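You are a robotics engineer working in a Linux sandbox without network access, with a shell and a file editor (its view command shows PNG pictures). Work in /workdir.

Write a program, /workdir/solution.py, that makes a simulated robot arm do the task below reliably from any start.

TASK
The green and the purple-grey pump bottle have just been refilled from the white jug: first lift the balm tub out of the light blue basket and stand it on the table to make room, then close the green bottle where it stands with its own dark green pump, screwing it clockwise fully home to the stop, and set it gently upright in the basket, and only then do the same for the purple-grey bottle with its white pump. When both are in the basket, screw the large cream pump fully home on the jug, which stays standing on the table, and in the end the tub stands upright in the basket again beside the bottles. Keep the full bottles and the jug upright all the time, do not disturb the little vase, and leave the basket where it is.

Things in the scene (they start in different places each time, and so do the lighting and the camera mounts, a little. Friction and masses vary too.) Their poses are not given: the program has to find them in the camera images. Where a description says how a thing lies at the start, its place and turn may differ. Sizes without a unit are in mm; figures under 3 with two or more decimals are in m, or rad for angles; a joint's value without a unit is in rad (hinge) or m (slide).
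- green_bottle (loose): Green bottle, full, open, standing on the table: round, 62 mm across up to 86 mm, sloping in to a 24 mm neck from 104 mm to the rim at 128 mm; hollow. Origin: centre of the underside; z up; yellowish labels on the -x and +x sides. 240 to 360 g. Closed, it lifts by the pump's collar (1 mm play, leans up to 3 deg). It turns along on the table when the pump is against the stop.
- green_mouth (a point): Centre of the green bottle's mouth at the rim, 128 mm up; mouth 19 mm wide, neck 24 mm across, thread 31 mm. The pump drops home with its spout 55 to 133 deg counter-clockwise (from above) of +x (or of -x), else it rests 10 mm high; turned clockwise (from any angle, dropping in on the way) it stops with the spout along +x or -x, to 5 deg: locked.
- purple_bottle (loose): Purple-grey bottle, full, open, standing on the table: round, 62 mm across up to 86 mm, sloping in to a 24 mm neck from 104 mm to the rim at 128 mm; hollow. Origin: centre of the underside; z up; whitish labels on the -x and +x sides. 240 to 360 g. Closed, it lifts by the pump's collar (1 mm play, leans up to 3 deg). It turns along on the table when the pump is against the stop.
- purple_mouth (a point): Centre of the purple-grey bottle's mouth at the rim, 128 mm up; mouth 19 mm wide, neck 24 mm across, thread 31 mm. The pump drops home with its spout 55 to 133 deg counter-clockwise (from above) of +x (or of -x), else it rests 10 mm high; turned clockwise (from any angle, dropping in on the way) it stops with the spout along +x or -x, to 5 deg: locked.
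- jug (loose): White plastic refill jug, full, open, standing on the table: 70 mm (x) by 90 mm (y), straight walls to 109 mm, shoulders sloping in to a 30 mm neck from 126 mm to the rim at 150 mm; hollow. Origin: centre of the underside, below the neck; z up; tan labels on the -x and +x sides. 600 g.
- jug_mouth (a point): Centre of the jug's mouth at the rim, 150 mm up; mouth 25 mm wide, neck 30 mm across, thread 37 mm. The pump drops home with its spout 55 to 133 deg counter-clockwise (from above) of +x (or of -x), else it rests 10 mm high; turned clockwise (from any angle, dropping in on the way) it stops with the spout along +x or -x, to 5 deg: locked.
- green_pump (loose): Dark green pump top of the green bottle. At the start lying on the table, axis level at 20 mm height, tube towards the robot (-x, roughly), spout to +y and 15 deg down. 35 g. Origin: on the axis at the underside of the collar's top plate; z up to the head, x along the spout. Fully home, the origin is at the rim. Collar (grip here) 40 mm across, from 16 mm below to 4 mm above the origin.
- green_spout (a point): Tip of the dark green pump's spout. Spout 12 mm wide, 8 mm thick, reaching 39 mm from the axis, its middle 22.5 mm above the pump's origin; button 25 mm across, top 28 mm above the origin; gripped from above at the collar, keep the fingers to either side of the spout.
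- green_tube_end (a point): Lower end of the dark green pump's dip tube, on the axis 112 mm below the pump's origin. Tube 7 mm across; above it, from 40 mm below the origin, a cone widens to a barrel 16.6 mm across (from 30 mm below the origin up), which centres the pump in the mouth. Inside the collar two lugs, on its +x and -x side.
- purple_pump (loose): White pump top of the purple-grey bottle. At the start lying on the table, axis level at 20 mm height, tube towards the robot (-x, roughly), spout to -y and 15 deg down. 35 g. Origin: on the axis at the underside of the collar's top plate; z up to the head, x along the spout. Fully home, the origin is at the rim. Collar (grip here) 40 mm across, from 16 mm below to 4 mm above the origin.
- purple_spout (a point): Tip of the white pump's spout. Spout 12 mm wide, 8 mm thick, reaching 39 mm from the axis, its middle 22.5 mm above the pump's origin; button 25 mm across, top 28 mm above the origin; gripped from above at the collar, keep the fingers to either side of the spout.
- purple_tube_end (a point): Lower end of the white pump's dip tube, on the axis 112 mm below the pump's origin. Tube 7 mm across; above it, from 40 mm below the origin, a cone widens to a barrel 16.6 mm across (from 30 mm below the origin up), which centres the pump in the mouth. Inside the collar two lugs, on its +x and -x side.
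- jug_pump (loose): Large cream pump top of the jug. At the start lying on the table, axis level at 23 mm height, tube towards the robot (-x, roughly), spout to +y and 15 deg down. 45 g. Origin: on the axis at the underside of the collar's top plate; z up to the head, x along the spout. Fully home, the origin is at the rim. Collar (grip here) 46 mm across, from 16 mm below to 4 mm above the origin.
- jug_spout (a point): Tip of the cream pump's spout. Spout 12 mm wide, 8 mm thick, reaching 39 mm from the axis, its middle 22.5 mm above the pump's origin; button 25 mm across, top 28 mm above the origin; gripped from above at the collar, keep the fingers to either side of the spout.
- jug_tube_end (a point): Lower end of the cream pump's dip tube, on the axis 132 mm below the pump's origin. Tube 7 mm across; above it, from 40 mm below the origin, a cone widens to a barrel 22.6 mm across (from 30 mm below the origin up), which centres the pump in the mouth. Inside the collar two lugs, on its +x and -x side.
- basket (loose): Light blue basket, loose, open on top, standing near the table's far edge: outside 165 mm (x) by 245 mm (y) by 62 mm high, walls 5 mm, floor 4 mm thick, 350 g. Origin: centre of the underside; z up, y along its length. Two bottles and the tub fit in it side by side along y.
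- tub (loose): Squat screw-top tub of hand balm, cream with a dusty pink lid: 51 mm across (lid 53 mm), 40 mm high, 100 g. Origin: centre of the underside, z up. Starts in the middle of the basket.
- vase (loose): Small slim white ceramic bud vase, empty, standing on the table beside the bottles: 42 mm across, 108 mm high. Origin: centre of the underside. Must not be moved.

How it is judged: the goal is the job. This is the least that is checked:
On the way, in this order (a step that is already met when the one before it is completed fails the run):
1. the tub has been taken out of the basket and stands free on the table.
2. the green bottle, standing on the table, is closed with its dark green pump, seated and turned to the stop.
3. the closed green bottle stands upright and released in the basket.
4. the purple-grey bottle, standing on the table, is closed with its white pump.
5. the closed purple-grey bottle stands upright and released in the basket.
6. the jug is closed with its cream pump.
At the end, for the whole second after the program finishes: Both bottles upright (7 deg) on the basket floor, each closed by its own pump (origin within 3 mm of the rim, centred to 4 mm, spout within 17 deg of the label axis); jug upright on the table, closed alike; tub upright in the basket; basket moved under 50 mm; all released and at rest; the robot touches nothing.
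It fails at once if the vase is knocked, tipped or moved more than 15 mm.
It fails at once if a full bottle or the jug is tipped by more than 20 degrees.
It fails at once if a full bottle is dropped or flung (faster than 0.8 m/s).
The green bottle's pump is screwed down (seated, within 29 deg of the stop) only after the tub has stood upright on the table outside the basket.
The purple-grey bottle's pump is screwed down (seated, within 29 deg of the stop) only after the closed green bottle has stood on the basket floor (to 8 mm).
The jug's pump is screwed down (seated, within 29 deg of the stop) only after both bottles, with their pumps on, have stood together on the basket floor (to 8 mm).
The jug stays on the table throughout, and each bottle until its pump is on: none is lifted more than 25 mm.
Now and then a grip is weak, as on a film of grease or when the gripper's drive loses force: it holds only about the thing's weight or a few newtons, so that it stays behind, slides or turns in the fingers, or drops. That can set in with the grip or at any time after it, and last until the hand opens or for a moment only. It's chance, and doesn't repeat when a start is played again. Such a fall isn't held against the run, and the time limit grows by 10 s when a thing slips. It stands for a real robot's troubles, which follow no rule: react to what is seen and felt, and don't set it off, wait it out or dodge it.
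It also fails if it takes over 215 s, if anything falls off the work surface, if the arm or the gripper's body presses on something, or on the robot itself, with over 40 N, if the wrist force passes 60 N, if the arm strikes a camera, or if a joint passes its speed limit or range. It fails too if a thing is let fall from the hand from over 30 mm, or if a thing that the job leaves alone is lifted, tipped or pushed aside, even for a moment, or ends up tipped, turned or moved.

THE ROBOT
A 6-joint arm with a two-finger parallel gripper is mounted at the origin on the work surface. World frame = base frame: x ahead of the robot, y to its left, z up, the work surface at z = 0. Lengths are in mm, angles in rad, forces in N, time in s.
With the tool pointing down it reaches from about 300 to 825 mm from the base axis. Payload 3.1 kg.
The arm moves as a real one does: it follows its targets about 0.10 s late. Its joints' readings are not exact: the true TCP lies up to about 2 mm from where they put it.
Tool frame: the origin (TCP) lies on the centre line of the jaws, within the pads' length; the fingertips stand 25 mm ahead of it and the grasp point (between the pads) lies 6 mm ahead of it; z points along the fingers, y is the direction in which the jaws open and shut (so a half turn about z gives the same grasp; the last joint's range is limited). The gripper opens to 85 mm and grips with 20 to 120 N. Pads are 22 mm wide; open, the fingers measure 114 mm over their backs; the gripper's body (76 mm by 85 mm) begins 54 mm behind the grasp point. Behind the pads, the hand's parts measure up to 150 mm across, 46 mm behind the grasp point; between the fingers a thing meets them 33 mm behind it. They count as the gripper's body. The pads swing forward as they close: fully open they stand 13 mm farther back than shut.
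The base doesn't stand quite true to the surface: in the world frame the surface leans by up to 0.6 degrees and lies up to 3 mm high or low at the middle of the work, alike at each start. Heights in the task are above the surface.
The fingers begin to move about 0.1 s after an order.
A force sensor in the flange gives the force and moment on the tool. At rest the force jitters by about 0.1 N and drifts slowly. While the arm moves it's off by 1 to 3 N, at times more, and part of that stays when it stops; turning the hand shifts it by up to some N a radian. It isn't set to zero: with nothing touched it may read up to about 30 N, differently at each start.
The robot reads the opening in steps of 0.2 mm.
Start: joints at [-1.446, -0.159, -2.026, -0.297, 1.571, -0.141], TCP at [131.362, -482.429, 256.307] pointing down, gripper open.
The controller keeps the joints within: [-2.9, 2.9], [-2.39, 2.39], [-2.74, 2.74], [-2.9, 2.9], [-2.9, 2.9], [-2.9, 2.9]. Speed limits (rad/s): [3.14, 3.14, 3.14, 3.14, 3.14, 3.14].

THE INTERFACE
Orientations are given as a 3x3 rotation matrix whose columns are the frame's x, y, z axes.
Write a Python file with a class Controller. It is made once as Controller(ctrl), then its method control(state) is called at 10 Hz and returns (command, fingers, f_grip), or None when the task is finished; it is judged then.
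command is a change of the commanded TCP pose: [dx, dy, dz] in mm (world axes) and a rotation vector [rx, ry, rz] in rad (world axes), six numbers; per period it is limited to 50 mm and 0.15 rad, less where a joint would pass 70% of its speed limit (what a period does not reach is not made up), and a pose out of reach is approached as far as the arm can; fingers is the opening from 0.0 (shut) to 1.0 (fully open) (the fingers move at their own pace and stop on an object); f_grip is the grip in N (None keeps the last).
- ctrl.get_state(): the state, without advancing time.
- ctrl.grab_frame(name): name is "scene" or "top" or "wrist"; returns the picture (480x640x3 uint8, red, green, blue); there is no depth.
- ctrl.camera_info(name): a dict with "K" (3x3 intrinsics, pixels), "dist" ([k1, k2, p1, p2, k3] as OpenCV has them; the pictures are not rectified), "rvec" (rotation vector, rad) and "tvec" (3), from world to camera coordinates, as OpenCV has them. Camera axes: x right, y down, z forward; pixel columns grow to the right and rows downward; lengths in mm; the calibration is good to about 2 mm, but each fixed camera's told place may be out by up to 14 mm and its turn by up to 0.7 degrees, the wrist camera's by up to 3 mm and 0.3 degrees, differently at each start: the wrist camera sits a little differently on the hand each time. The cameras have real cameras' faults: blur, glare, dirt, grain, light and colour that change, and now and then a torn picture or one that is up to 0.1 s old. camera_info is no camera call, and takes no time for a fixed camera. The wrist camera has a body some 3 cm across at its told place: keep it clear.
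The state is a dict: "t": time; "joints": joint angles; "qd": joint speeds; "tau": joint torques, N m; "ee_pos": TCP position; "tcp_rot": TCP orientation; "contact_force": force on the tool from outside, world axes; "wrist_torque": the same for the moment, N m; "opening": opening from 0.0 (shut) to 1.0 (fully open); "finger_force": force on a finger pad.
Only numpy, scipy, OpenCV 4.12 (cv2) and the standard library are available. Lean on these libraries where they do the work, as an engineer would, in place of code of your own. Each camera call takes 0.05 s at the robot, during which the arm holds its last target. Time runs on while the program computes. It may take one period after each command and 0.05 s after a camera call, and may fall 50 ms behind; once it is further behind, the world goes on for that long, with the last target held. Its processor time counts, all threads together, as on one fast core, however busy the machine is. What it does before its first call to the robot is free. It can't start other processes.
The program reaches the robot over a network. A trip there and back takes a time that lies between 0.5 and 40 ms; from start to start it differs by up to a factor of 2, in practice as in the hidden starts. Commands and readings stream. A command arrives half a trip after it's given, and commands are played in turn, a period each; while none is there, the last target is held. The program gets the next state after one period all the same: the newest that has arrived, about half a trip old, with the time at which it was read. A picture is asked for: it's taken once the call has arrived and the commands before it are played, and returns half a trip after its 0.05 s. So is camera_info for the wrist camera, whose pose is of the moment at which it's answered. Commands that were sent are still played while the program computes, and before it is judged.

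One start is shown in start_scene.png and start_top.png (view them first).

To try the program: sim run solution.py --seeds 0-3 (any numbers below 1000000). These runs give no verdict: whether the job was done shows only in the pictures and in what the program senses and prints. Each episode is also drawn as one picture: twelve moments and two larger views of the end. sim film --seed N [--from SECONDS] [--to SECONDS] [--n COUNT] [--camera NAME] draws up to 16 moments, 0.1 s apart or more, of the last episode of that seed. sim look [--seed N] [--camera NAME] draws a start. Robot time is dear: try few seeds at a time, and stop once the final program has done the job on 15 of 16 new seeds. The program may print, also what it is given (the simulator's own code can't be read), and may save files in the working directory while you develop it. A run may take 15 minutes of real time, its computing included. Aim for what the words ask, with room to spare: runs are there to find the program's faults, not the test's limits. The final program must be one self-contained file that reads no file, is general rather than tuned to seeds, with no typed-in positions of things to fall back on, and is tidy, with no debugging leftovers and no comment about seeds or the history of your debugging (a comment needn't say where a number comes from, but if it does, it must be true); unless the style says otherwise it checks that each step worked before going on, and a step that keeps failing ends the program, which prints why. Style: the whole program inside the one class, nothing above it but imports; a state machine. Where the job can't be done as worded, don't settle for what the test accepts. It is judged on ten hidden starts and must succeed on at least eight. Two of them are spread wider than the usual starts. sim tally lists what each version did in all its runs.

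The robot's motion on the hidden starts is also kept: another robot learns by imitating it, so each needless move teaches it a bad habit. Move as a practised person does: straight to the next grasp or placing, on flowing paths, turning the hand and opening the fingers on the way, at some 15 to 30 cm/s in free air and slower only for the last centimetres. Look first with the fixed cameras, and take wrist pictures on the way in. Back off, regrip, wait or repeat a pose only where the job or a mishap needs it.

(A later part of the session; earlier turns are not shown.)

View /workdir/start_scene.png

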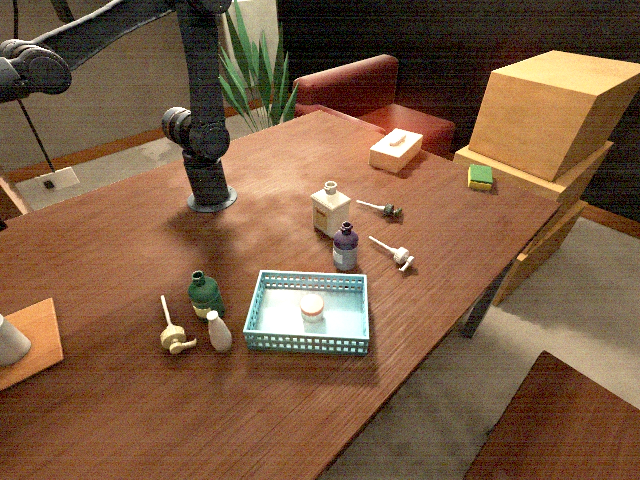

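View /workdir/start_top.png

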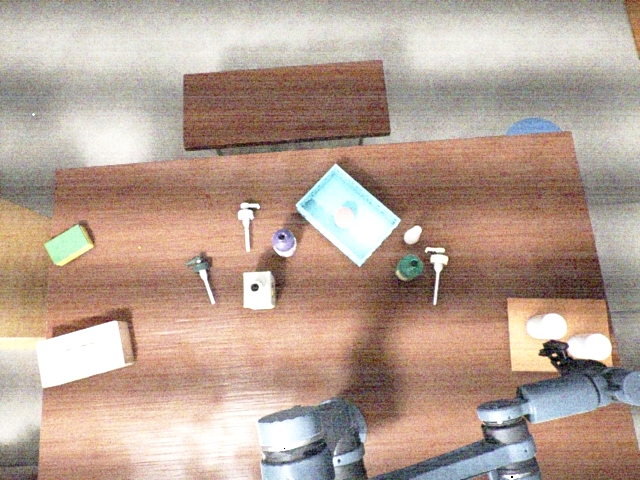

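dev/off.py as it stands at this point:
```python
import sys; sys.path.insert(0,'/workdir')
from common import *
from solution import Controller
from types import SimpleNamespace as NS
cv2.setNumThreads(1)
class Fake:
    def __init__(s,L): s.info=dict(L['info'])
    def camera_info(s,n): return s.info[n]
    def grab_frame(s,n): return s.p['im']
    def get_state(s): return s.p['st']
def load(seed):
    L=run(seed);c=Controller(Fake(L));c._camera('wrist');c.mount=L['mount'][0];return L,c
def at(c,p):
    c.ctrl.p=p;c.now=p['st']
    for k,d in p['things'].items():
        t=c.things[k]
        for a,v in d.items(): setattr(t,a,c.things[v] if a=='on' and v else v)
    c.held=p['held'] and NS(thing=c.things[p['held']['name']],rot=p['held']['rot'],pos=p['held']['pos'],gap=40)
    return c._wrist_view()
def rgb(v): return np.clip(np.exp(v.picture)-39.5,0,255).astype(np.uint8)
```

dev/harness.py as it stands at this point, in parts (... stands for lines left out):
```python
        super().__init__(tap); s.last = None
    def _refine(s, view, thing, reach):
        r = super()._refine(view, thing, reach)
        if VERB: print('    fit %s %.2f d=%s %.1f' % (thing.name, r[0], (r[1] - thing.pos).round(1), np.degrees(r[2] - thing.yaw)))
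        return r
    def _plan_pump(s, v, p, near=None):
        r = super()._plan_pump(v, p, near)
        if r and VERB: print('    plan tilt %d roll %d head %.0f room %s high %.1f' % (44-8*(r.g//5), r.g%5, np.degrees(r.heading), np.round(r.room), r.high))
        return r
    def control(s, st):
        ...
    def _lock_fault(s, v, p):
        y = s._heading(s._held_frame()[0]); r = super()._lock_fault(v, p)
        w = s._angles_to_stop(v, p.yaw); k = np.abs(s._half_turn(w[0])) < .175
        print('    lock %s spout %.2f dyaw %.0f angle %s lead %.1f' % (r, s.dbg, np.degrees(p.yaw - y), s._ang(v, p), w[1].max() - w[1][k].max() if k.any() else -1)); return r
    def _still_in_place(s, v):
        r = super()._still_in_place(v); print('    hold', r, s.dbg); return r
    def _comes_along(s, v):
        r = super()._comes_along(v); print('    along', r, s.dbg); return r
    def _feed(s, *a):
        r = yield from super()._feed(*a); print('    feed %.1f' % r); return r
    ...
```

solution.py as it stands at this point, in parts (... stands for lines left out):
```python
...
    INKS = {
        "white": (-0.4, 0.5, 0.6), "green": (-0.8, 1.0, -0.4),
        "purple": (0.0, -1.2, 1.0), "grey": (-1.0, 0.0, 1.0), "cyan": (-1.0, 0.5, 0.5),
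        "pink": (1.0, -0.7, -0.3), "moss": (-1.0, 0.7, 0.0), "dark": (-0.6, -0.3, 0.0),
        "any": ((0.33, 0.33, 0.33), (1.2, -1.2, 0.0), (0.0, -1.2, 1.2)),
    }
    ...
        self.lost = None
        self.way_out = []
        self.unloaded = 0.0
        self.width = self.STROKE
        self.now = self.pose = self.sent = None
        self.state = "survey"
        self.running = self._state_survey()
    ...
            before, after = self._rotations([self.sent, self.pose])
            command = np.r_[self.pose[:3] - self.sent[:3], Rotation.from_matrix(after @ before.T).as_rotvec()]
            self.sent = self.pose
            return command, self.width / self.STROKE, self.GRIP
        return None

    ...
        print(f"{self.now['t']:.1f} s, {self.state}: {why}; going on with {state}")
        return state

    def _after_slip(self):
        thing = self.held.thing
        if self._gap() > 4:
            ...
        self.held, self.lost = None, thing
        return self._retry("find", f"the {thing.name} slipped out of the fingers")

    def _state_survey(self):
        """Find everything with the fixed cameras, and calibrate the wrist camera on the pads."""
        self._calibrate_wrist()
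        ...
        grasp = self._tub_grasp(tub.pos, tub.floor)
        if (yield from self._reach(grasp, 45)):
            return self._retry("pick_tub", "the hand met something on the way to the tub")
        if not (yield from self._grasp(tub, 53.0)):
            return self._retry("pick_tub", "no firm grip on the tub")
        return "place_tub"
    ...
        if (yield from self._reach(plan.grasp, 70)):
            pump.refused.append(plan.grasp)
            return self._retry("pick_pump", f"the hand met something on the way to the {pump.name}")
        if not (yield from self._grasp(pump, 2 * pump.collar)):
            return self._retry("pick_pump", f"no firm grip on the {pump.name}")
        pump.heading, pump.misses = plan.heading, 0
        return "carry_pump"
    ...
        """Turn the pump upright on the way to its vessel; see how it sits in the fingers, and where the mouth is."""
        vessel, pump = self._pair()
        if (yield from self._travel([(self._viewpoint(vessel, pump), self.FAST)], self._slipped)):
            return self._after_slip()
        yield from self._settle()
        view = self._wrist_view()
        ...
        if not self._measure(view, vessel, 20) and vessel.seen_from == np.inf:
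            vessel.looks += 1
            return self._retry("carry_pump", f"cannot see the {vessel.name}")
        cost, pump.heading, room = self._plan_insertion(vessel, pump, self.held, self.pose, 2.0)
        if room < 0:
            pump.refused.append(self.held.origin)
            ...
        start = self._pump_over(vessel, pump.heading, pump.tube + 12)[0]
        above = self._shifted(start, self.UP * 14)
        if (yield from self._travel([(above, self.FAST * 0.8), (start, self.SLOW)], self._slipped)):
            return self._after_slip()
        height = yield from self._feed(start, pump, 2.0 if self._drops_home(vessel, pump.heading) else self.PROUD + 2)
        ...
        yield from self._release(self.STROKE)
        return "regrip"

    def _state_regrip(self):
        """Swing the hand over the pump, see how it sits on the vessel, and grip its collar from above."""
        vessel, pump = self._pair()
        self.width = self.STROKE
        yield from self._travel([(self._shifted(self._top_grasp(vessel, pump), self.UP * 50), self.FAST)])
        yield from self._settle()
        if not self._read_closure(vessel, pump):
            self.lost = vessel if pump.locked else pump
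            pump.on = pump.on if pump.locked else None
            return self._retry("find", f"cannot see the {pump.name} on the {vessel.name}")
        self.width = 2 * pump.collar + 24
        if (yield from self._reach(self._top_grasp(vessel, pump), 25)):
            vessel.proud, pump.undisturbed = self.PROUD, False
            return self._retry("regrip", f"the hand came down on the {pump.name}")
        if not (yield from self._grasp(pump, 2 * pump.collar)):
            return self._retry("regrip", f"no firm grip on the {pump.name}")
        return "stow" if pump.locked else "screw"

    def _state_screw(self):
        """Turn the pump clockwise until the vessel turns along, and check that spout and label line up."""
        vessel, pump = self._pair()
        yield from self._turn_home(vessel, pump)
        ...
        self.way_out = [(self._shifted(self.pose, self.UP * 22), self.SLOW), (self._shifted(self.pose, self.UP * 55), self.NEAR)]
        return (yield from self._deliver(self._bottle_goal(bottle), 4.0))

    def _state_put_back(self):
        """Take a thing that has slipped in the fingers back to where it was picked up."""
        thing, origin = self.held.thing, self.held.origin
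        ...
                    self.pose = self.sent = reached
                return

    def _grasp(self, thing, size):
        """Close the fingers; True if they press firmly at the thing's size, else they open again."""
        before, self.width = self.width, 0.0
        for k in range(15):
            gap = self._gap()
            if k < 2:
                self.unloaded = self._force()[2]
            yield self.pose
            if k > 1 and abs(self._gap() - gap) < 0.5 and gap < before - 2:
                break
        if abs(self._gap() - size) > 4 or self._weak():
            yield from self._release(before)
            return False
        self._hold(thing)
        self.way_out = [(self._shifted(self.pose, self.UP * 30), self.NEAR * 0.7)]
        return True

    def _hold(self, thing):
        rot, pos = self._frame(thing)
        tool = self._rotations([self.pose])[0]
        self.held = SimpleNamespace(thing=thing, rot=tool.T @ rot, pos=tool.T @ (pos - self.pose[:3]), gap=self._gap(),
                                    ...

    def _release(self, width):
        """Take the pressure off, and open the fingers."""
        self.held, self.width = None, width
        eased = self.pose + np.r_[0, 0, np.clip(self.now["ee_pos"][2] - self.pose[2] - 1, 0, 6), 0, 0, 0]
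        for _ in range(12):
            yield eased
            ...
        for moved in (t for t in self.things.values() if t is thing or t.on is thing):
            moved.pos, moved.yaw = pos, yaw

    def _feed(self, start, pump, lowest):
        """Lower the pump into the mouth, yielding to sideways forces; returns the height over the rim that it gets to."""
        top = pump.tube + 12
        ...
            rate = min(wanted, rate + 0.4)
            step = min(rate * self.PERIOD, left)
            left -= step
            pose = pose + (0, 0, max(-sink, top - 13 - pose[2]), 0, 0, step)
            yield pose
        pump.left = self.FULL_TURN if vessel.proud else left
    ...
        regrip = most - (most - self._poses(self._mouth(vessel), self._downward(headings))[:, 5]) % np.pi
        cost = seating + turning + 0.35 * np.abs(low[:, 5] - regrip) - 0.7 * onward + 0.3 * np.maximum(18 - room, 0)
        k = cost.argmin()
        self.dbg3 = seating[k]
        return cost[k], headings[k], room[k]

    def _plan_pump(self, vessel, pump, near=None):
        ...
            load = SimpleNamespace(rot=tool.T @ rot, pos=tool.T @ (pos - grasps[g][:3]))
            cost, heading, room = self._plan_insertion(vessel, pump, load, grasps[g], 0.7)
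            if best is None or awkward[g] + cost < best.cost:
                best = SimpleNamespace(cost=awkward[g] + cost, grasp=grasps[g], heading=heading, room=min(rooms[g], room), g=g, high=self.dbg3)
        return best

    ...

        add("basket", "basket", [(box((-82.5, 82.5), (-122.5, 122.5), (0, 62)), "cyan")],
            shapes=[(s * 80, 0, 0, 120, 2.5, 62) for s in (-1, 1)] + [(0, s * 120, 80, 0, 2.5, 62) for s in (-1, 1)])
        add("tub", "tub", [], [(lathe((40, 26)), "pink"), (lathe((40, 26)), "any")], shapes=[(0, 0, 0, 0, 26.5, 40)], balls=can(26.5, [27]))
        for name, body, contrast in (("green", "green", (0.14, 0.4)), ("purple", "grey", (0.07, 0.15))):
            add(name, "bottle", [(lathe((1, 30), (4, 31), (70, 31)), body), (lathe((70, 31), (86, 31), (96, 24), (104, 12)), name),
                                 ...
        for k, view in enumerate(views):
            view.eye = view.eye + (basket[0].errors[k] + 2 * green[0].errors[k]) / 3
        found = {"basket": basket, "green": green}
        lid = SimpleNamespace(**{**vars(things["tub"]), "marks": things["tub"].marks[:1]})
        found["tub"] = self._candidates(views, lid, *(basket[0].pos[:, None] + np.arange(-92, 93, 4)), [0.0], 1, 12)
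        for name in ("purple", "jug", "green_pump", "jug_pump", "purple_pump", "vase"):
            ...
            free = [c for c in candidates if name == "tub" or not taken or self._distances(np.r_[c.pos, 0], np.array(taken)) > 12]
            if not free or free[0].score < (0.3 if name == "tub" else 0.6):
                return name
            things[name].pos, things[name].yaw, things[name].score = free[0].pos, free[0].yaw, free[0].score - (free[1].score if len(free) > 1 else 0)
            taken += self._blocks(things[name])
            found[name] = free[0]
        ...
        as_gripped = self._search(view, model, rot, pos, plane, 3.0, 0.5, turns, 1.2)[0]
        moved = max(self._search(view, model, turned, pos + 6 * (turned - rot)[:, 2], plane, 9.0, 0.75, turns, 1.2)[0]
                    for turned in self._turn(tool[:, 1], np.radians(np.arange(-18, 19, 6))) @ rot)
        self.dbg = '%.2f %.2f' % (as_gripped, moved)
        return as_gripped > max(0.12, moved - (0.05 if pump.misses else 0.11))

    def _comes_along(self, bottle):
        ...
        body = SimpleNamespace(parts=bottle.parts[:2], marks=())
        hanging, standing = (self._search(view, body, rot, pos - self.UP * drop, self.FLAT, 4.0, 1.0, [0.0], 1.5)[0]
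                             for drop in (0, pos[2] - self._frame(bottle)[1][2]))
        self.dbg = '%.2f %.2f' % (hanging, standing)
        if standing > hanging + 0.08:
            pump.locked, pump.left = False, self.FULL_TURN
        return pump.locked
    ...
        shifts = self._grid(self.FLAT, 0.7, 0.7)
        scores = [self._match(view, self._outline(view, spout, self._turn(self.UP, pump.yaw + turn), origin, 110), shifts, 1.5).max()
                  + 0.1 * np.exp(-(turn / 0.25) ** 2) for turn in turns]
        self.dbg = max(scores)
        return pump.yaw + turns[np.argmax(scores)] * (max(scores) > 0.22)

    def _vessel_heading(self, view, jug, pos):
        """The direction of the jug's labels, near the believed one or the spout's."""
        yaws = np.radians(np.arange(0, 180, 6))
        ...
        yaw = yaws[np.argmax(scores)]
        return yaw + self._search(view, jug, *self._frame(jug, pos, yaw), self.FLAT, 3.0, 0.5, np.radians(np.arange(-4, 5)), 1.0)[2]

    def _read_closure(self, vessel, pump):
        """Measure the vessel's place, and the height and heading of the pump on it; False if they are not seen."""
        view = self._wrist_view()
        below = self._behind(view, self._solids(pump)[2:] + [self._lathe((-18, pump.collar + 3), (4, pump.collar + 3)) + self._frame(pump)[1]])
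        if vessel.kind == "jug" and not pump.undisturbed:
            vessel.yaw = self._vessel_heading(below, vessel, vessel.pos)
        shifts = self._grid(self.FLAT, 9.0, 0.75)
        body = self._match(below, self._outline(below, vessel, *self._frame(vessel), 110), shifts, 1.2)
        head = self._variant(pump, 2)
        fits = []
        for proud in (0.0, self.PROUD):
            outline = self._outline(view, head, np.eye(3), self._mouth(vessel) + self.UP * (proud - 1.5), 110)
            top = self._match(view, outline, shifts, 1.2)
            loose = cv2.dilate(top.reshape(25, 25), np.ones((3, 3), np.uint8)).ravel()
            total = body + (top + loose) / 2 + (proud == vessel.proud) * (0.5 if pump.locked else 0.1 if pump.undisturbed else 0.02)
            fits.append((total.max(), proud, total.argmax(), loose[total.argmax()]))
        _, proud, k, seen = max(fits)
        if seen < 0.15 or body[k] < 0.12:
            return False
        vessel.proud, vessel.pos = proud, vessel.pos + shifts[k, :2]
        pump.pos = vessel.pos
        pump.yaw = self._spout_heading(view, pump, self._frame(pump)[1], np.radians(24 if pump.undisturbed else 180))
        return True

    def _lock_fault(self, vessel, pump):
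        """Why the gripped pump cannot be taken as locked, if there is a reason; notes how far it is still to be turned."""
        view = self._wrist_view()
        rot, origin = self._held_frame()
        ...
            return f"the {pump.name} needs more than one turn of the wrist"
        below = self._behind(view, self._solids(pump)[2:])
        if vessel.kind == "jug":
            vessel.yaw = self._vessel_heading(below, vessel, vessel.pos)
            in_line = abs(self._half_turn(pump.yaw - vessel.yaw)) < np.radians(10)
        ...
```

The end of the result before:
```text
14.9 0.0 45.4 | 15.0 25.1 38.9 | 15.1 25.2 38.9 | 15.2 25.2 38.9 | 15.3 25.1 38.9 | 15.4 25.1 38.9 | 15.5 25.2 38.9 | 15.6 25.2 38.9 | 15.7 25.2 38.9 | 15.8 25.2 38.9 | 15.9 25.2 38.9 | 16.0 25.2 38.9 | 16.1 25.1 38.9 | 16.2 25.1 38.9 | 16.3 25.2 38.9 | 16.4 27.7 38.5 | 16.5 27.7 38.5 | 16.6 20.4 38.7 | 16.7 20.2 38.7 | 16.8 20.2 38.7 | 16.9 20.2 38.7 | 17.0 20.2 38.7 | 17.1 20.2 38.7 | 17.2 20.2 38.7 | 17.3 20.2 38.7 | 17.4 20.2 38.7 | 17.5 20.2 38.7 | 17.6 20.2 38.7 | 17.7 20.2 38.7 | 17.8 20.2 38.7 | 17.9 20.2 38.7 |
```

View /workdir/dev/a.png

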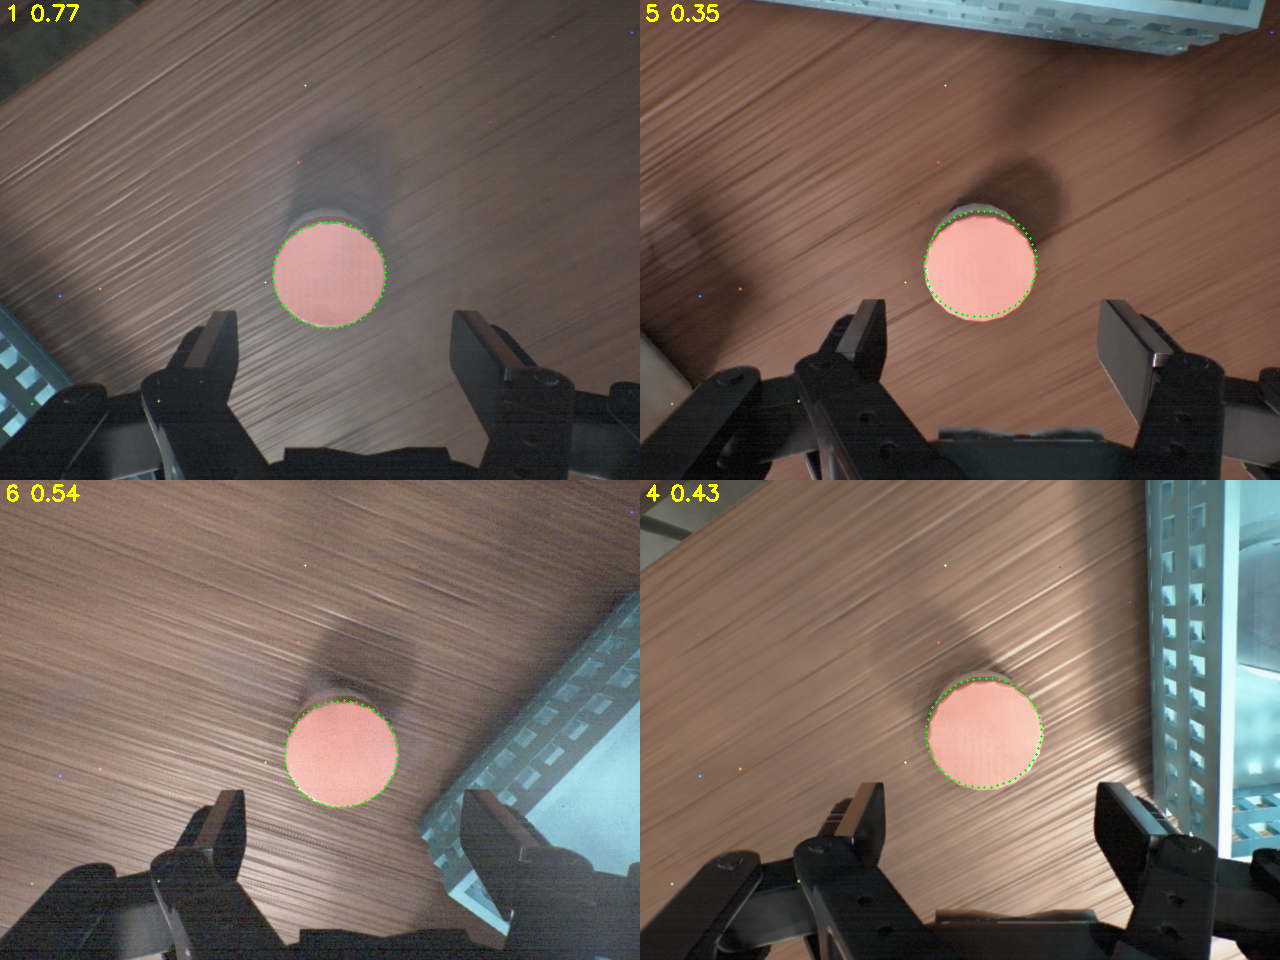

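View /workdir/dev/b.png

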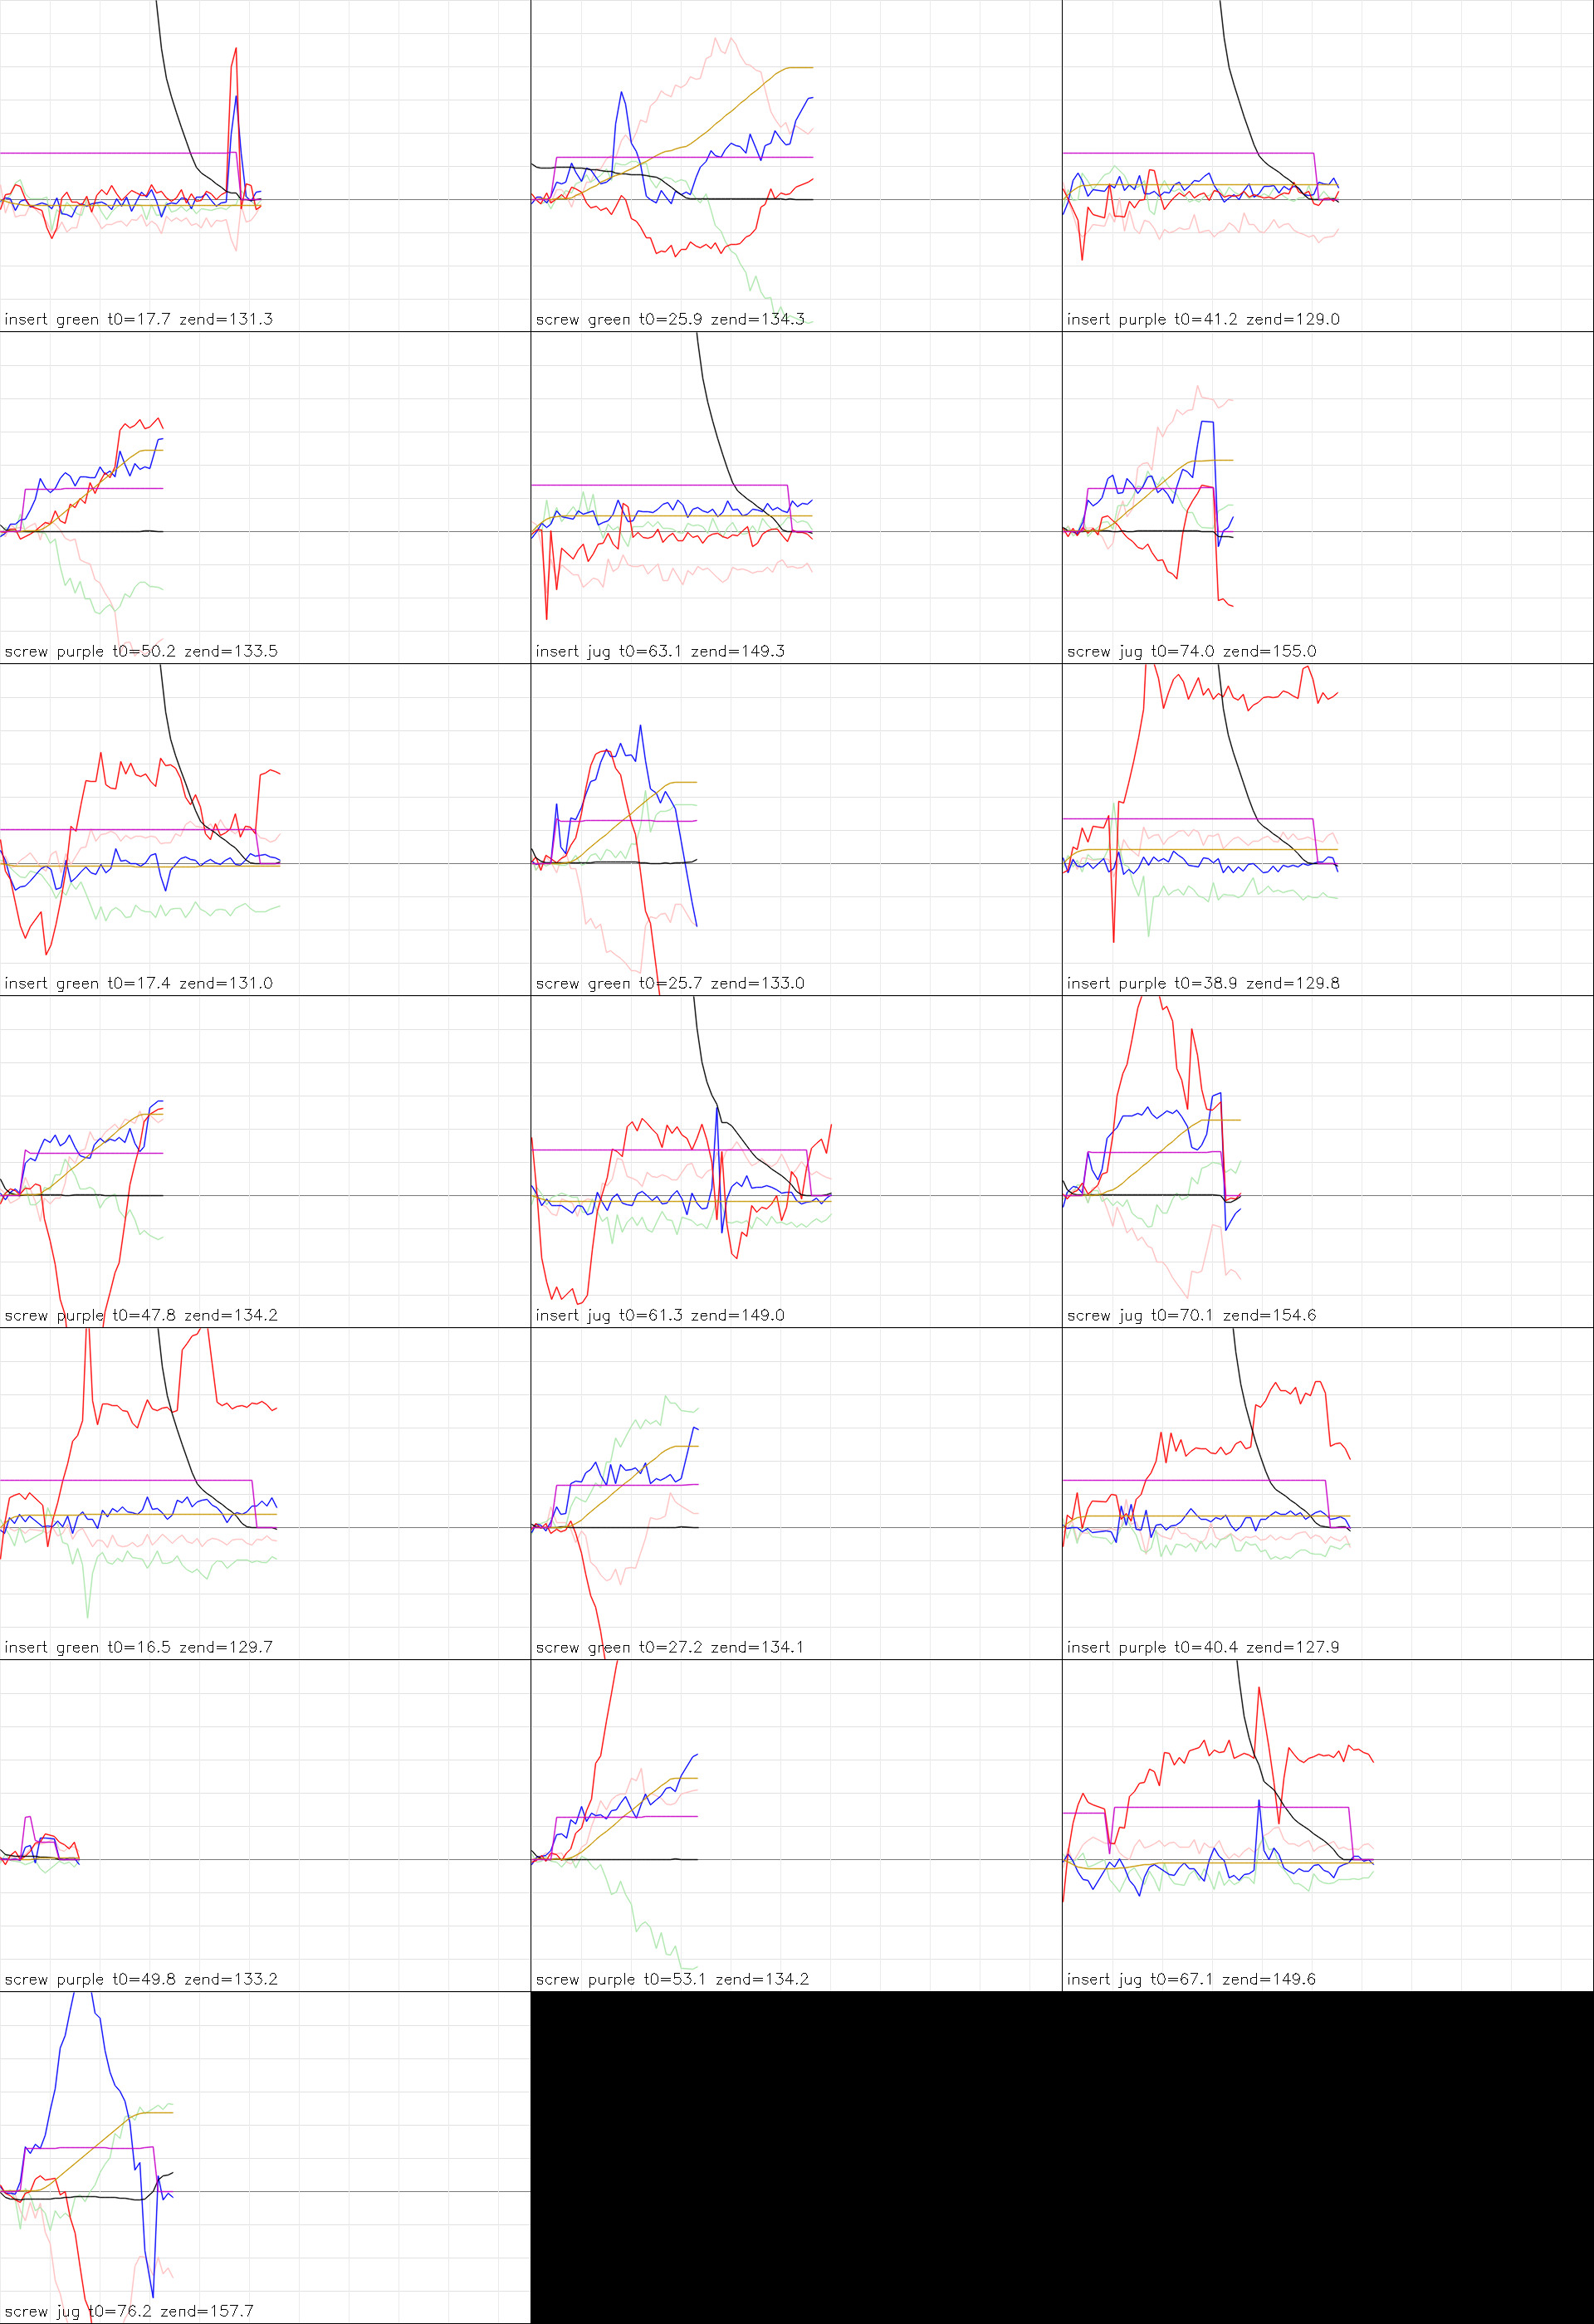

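```bash
cd /workdir; cp solution.py dev/v6.py; cat > dev/ed.py <<'E'
import re
class Ed:
    def __init__(s,p='/workdir/solution.py'): s.p=p;s.s=open(p).read()
    def rep(s,a,b,n=1):
        assert s.s.count(a)==n,(s.s.count(a),a)
        s.s=s.s.replace(a,b)
    def fn(s,name,new):
        i=s.s.index("    def %s("%name); j=i+10
        m=re.search(r"\n\n    (def |@static|# ---)",s.s[j:])
        end=j+m.start()+1 if m else len(s.s)
        s.s=s.s[:i]+new.strip("\n")+"\n"+s.s[end:]
    def save(s): open(s.p,'w').write(s.s)
E
cd dev; python3 - <<'E'
from ed import Ed
e=Ed();rep,fn=e.rep,e.fn
rep('"pink": (1.0, -0.7, -0.3), ','"pink": (1.0, -0.7, -0.3), "rose": (1.0, -0.5, 0.0), ')
rep('[(lathe((40, 26)), "pink"), (lathe((40, 26)), "any")]','[(lathe((40, 26)), "rose"), (lathe((40, 26)), "any")]')
rep('"marks": things["tub"].marks[:1]})','"marks": [(things["tub"].marks[0][0], "pink")]})')
rep("things[name].pos, things[name].yaw, things[name].score = free[0].pos, free[0].yaw, free[0].score - (free[1].score if len(free) > 1 else 0)","things[name].pos, things[name].yaw = free[0].pos, free[0].yaw")
rep("        self.dbg3 = seating[k]\n","")
rep(", g=g, high=self.dbg3)",")")
rep("        self.dbg = '%.2f %.2f' % (as_gripped, moved)\n","")
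rep("        self.dbg = '%.2f %.2f' % (hanging, standing)\n","")
rep("        self.dbg = max(scores)\n","")
rep("pose = pose + (0, 0, max(-sink, top - 13 - pose[2]), 0, 0, step)","pose = pose + (0, 0, np.clip(pose[2] - sink, top - 13, top + 1.5) - pose[2], 0, 0, step)")
rep("        self.width = self.STROKE\n        self.now =","        self.width, self.grip = self.STROKE, self.GRIP\n        self.now =")
rep("            return command, self.width / self.STROKE, self.GRIP","            if self.held and self._weak():\n                self.grip = 2 * self.GRIP\n            return command, self.width / self.STROKE, self.grip")
rep("self.held, self.width = None, width\n","self.held, self.width, self.grip = None, width, self.GRIP\n")
fn("_after_slip",'''
    def _state_slipped(self):
        """Feel whether the fingers still hold something of a thing that has slipped."""
        thing = self.held.thing
        for _ in range(5):
            yield self.pose
        if self._gap() > 4:
            return self._retry("put_back", f"the {thing.name} slipped in the fingers")
        if np.linalg.norm(self.now["ee_pos"][:2] - self.held.origin[:2]) > 20:
            self._place(thing, self._held_frame()[1][:2], thing.yaw, thing.floor)
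        self.held, self.lost, self.grip = None, thing, self.GRIP
        return self._retry("find", f"the {thing.name} slipped out of the fingers")
''')
e.s=e.s.replace("return self._after_slip()",'return "slipped"')
# move the new state next to the other recovery states
i=e.s.index("    def _state_slipped");j=e.s.index("    def _state_survey");blk=e.s[i:j];e.s=e.s[:i]+e.s[j:]
rep("    def _state_put_back(self):",blk+"    def _state_put_back(self):")
fn("_grasp",'''
    def _grasp(self, thing, size):
        """Close the fingers. Returns "firm", or else "weak" or "missed" after opening them again."""
        before, self.width = self.width, 0.0
        for k in range(15):
            gap = self._gap()
            if k < 2:
                self.unloaded = self._force()[2]
            yield self.pose
            if k > 1 and abs(self._gap() - gap) < 0.5 and gap < before - 2:
                break
        result = "missed" if abs(self._gap() - size) > 4 else "weak" if self._weak() else "firm"
        if result == "firm":
            self._hold(thing)
            self.way_out = [(self._shifted(self.pose, self.UP * 30), self.NEAR * 0.7)]
        else:
            yield from self._release(before)
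        return result
''')
rep("if not (yield from self._grasp(tub, 53.0)):",'if (yield from self._grasp(tub, 53.0)) != "firm":')
rep('''if not (yield from self._grasp(pump, 2 * pump.collar)):
            return self._retry("pick_pump"''','''if (yield from self._grasp(pump, 2 * pump.collar)) != "firm":
            return self._retry("pick_pump"''')
fn("_state_regrip",'''
    def _state_regrip(self):
        """Swing the hand over the pump, see how it sits on the vessel, and grip its collar from above."""
        vessel, pump = self._pair()
        self.width = self.STROKE
        yield from self._travel([(self._shifted(self._top_grasp(vessel, pump), self.UP * 50), self.FAST)])
        yield from self._settle()
        seen = self._read_closure(vessel, pump)
        self.width = 2 * pump.collar + 24
        if (yield from self._reach(self._top_grasp(vessel, pump), 25)):
            vessel.proud, pump.undisturbed = self.PROUD, False
            return self._retry("regrip", f"the hand came down on the {pump.name}")
        grip = yield from self._grasp(pump, 2 * pump.collar)
        if grip == "missed" and not seen:
            self.lost, pump.on = (vessel, vessel) if pump.locked else (pump, None)
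            return self._retry("find", f"the {pump.name} is neither seen nor felt on the {vessel.name}")
        if grip != "firm":
            return self._retry("regrip", f"no firm grip on the {pump.name}")
        return "stow" if pump.locked else "screw"
''')
fn("_read_closure",'''
    def _read_closure(self, vessel, pump):
        """Measure the vessel's place, and the height and heading of the pump on it; False if the pump is not made out."""
        view = self._wrist_view()
        collar = self._lathe((-18, pump.collar + 3), (4, pump.collar + 3)) + self._frame(pump)[1]
        below = self._behind(view, self._solids(pump)[2:] + [collar])
        if vessel.kind == "jug":
            vessel.yaw = self._jug_heading(below, vessel)
        shifts = self._grid(self.FLAT, 9.0, 0.75)
        body = self._match(below, self._outline(below, vessel, *self._frame(vessel), 110), shifts, 1.2)
        head, fits = self._variant(pump, 2), []
        for proud in (0.0, self.PROUD):
            outline = self._outline(view, head, np.eye(3), self._mouth(vessel) + self.UP * (proud - 1.5), 110)
            top = self._match(view, outline, shifts, 1.2)
            loose = cv2.dilate(top.reshape(25, 25), np.ones((3, 3), np.uint8)).ravel()
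            total = body + (top + loose) / 2 + (proud == vessel.proud) * (0.5 if pump.locked else 0.1 if pump.undisturbed else 0.03)
            fits.append((total.max(), proud, total.argmax(), loose[total.argmax()]))
        _, proud, k, seen = max(fits)
        if body[k] > 0.2:
            vessel.pos = pump.pos = vessel.pos + shifts[k, :2]
        if seen < 0.15:
            return False
        vessel.proud = proud
        pump.yaw = self._spout_heading(view, pump, self._frame(pump)[1], np.radians(24 if pump.undisturbed else 48))
        return True
''')
fn("_vessel_heading",'''
    def _jug_heading(self, view, jug):
        """The direction in which the jug's labels are seen."""
        yaws = np.radians(np.arange(0, 180, 6))
        shifts = self._grid(self.FLAT, 4.0, 1.0)
        scores = [self._match(view, self._outline(view, jug, *self._frame(jug, yaw=yaw), 80), shifts, 2.5).max() for yaw in yaws]
        yaw = yaws[np.argmax(scores)]
        return yaw + self._search(view, jug, *self._frame(jug, yaw=yaw), self.FLAT, 4.0, 0.5, np.radians(np.arange(-4, 5)), 1.0)[2]
''')
rep("self._vessel_heading(below, vessel, vessel.pos)","self._jug_heading(below, vessel)")
rep("cost, pump.heading, room = self._plan_insertion","_, pump.heading, room = self._plan_insertion")
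e.save()
h=Ed('/workdir/dev/harness.py')
h.rep("print('    plan tilt %d roll %d head %.0f room %s high %.1f' % (44-8*(r.g//5), r.g%5, np.degrees(r.heading), np.round(r.room), r.high))","print('    plan tilt %.0f head %.0f room %s cost %.1f' % (np.degrees(np.arccos(-s._rotations([r.grasp])[0][2, 2])), np.degrees(r.heading), np.round(r.room), r.cost))")
h.rep("spout %.2f dyaw %.0f angle %s lead %.1f' % (r, s.dbg, ","dyaw %.0f angle %s lead %.1f' % (r, ")
h.rep("r = super()._still_in_place(v); print('    hold', r, s.dbg)","s.sc = []; r = super()._still_in_place(v); print('    hold %s %.2f %.2f' % (r, s.sc[0], max(s.sc[1:])))")
h.rep("r = super()._comes_along(v); print('    along', r, s.dbg)","s.sc = []; r = super()._comes_along(v); print('    along', r, np.round(s.sc, 2))")
h.rep("    def _feed(s","    sc = []\n    def _search(s, *a):\n        r = super()._search(*a); s.sc.append(r[0]); return r\n    def _feed(s")
h.rep("        if VERB: print('    fit","        if VERB and (VERB > 1 or r[0] < .45 and reach > 9 and reach != 18): print('    fit")
h.save()
E
cat > u8.py <<'E'
from off import *
for s in (0,1,4,5,6,1000,1001,1004,1005):
    L,c=load(s);o=[]
    for p in L['pic']:
        if p['name']!='wrist' or p['state']=='survey': continue
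        v=at(c,p)
        if p['state'] in('pick_tub','finish'):
            t=c.things['tub'];sc,pos,_=c._refine(v,t,34 if p['job']=='tub_out' else 10);o.append('%.2f %s'%(sc,(pos-t.pos).round(1)))
        if p['state']=='regrip' and p['job']=='jug':
            j,pu=c.things['jug'],c.things['jug_pump'];a=j.pos,j.yaw,pu.yaw;r=c._read_closure(j,pu);o.append('JUG %s %s %.0f %.0f p%d'%(r,j.pos-a[0],np.degrees(c._half_turn(j.yaw-a[1])),np.degrees(pu.yaw-a[2]),j.proud))
    print(s,o)
E
python3 u8.py
```

```text
0 ['0.56 [-5.  1.]', 'JUG False [-0.75 -0.75] -1 0 p0']
1 ['0.87 [ 6. -9.]', 'JUG True [-0.75  0.  ] 1 0 p0', '0.85 [0.5 0. ]', '0.86 [0.  0.5]']
4 ['0.86 [11.5  0. ]', 'JUG True [-1.5  0. ] -1 0 p0', '0.74 [0.5 0.5]', '0.83 [ 4.5 -3. ]']
5 ['0.87 [1.  4.5]', 'JUG True [1.5 0. ] 1 0 p0', '0.86 [0.5 0.5]', '0.86 [0.5 2.5]']
6 ['0.84 [0.5 3. ]', 'JUG True [0.   0.75] 5 0 p0', '0.77 [0.5 0. ]', '0.82 [0.  0.5]']
1000 ['0.77 [1.  0.5]']
1001 ['0.87 [2.  2.5]']
1004 ['0.86 [4.5 1.5]']
1005 ['0.87 [1.5 3. ]']
```

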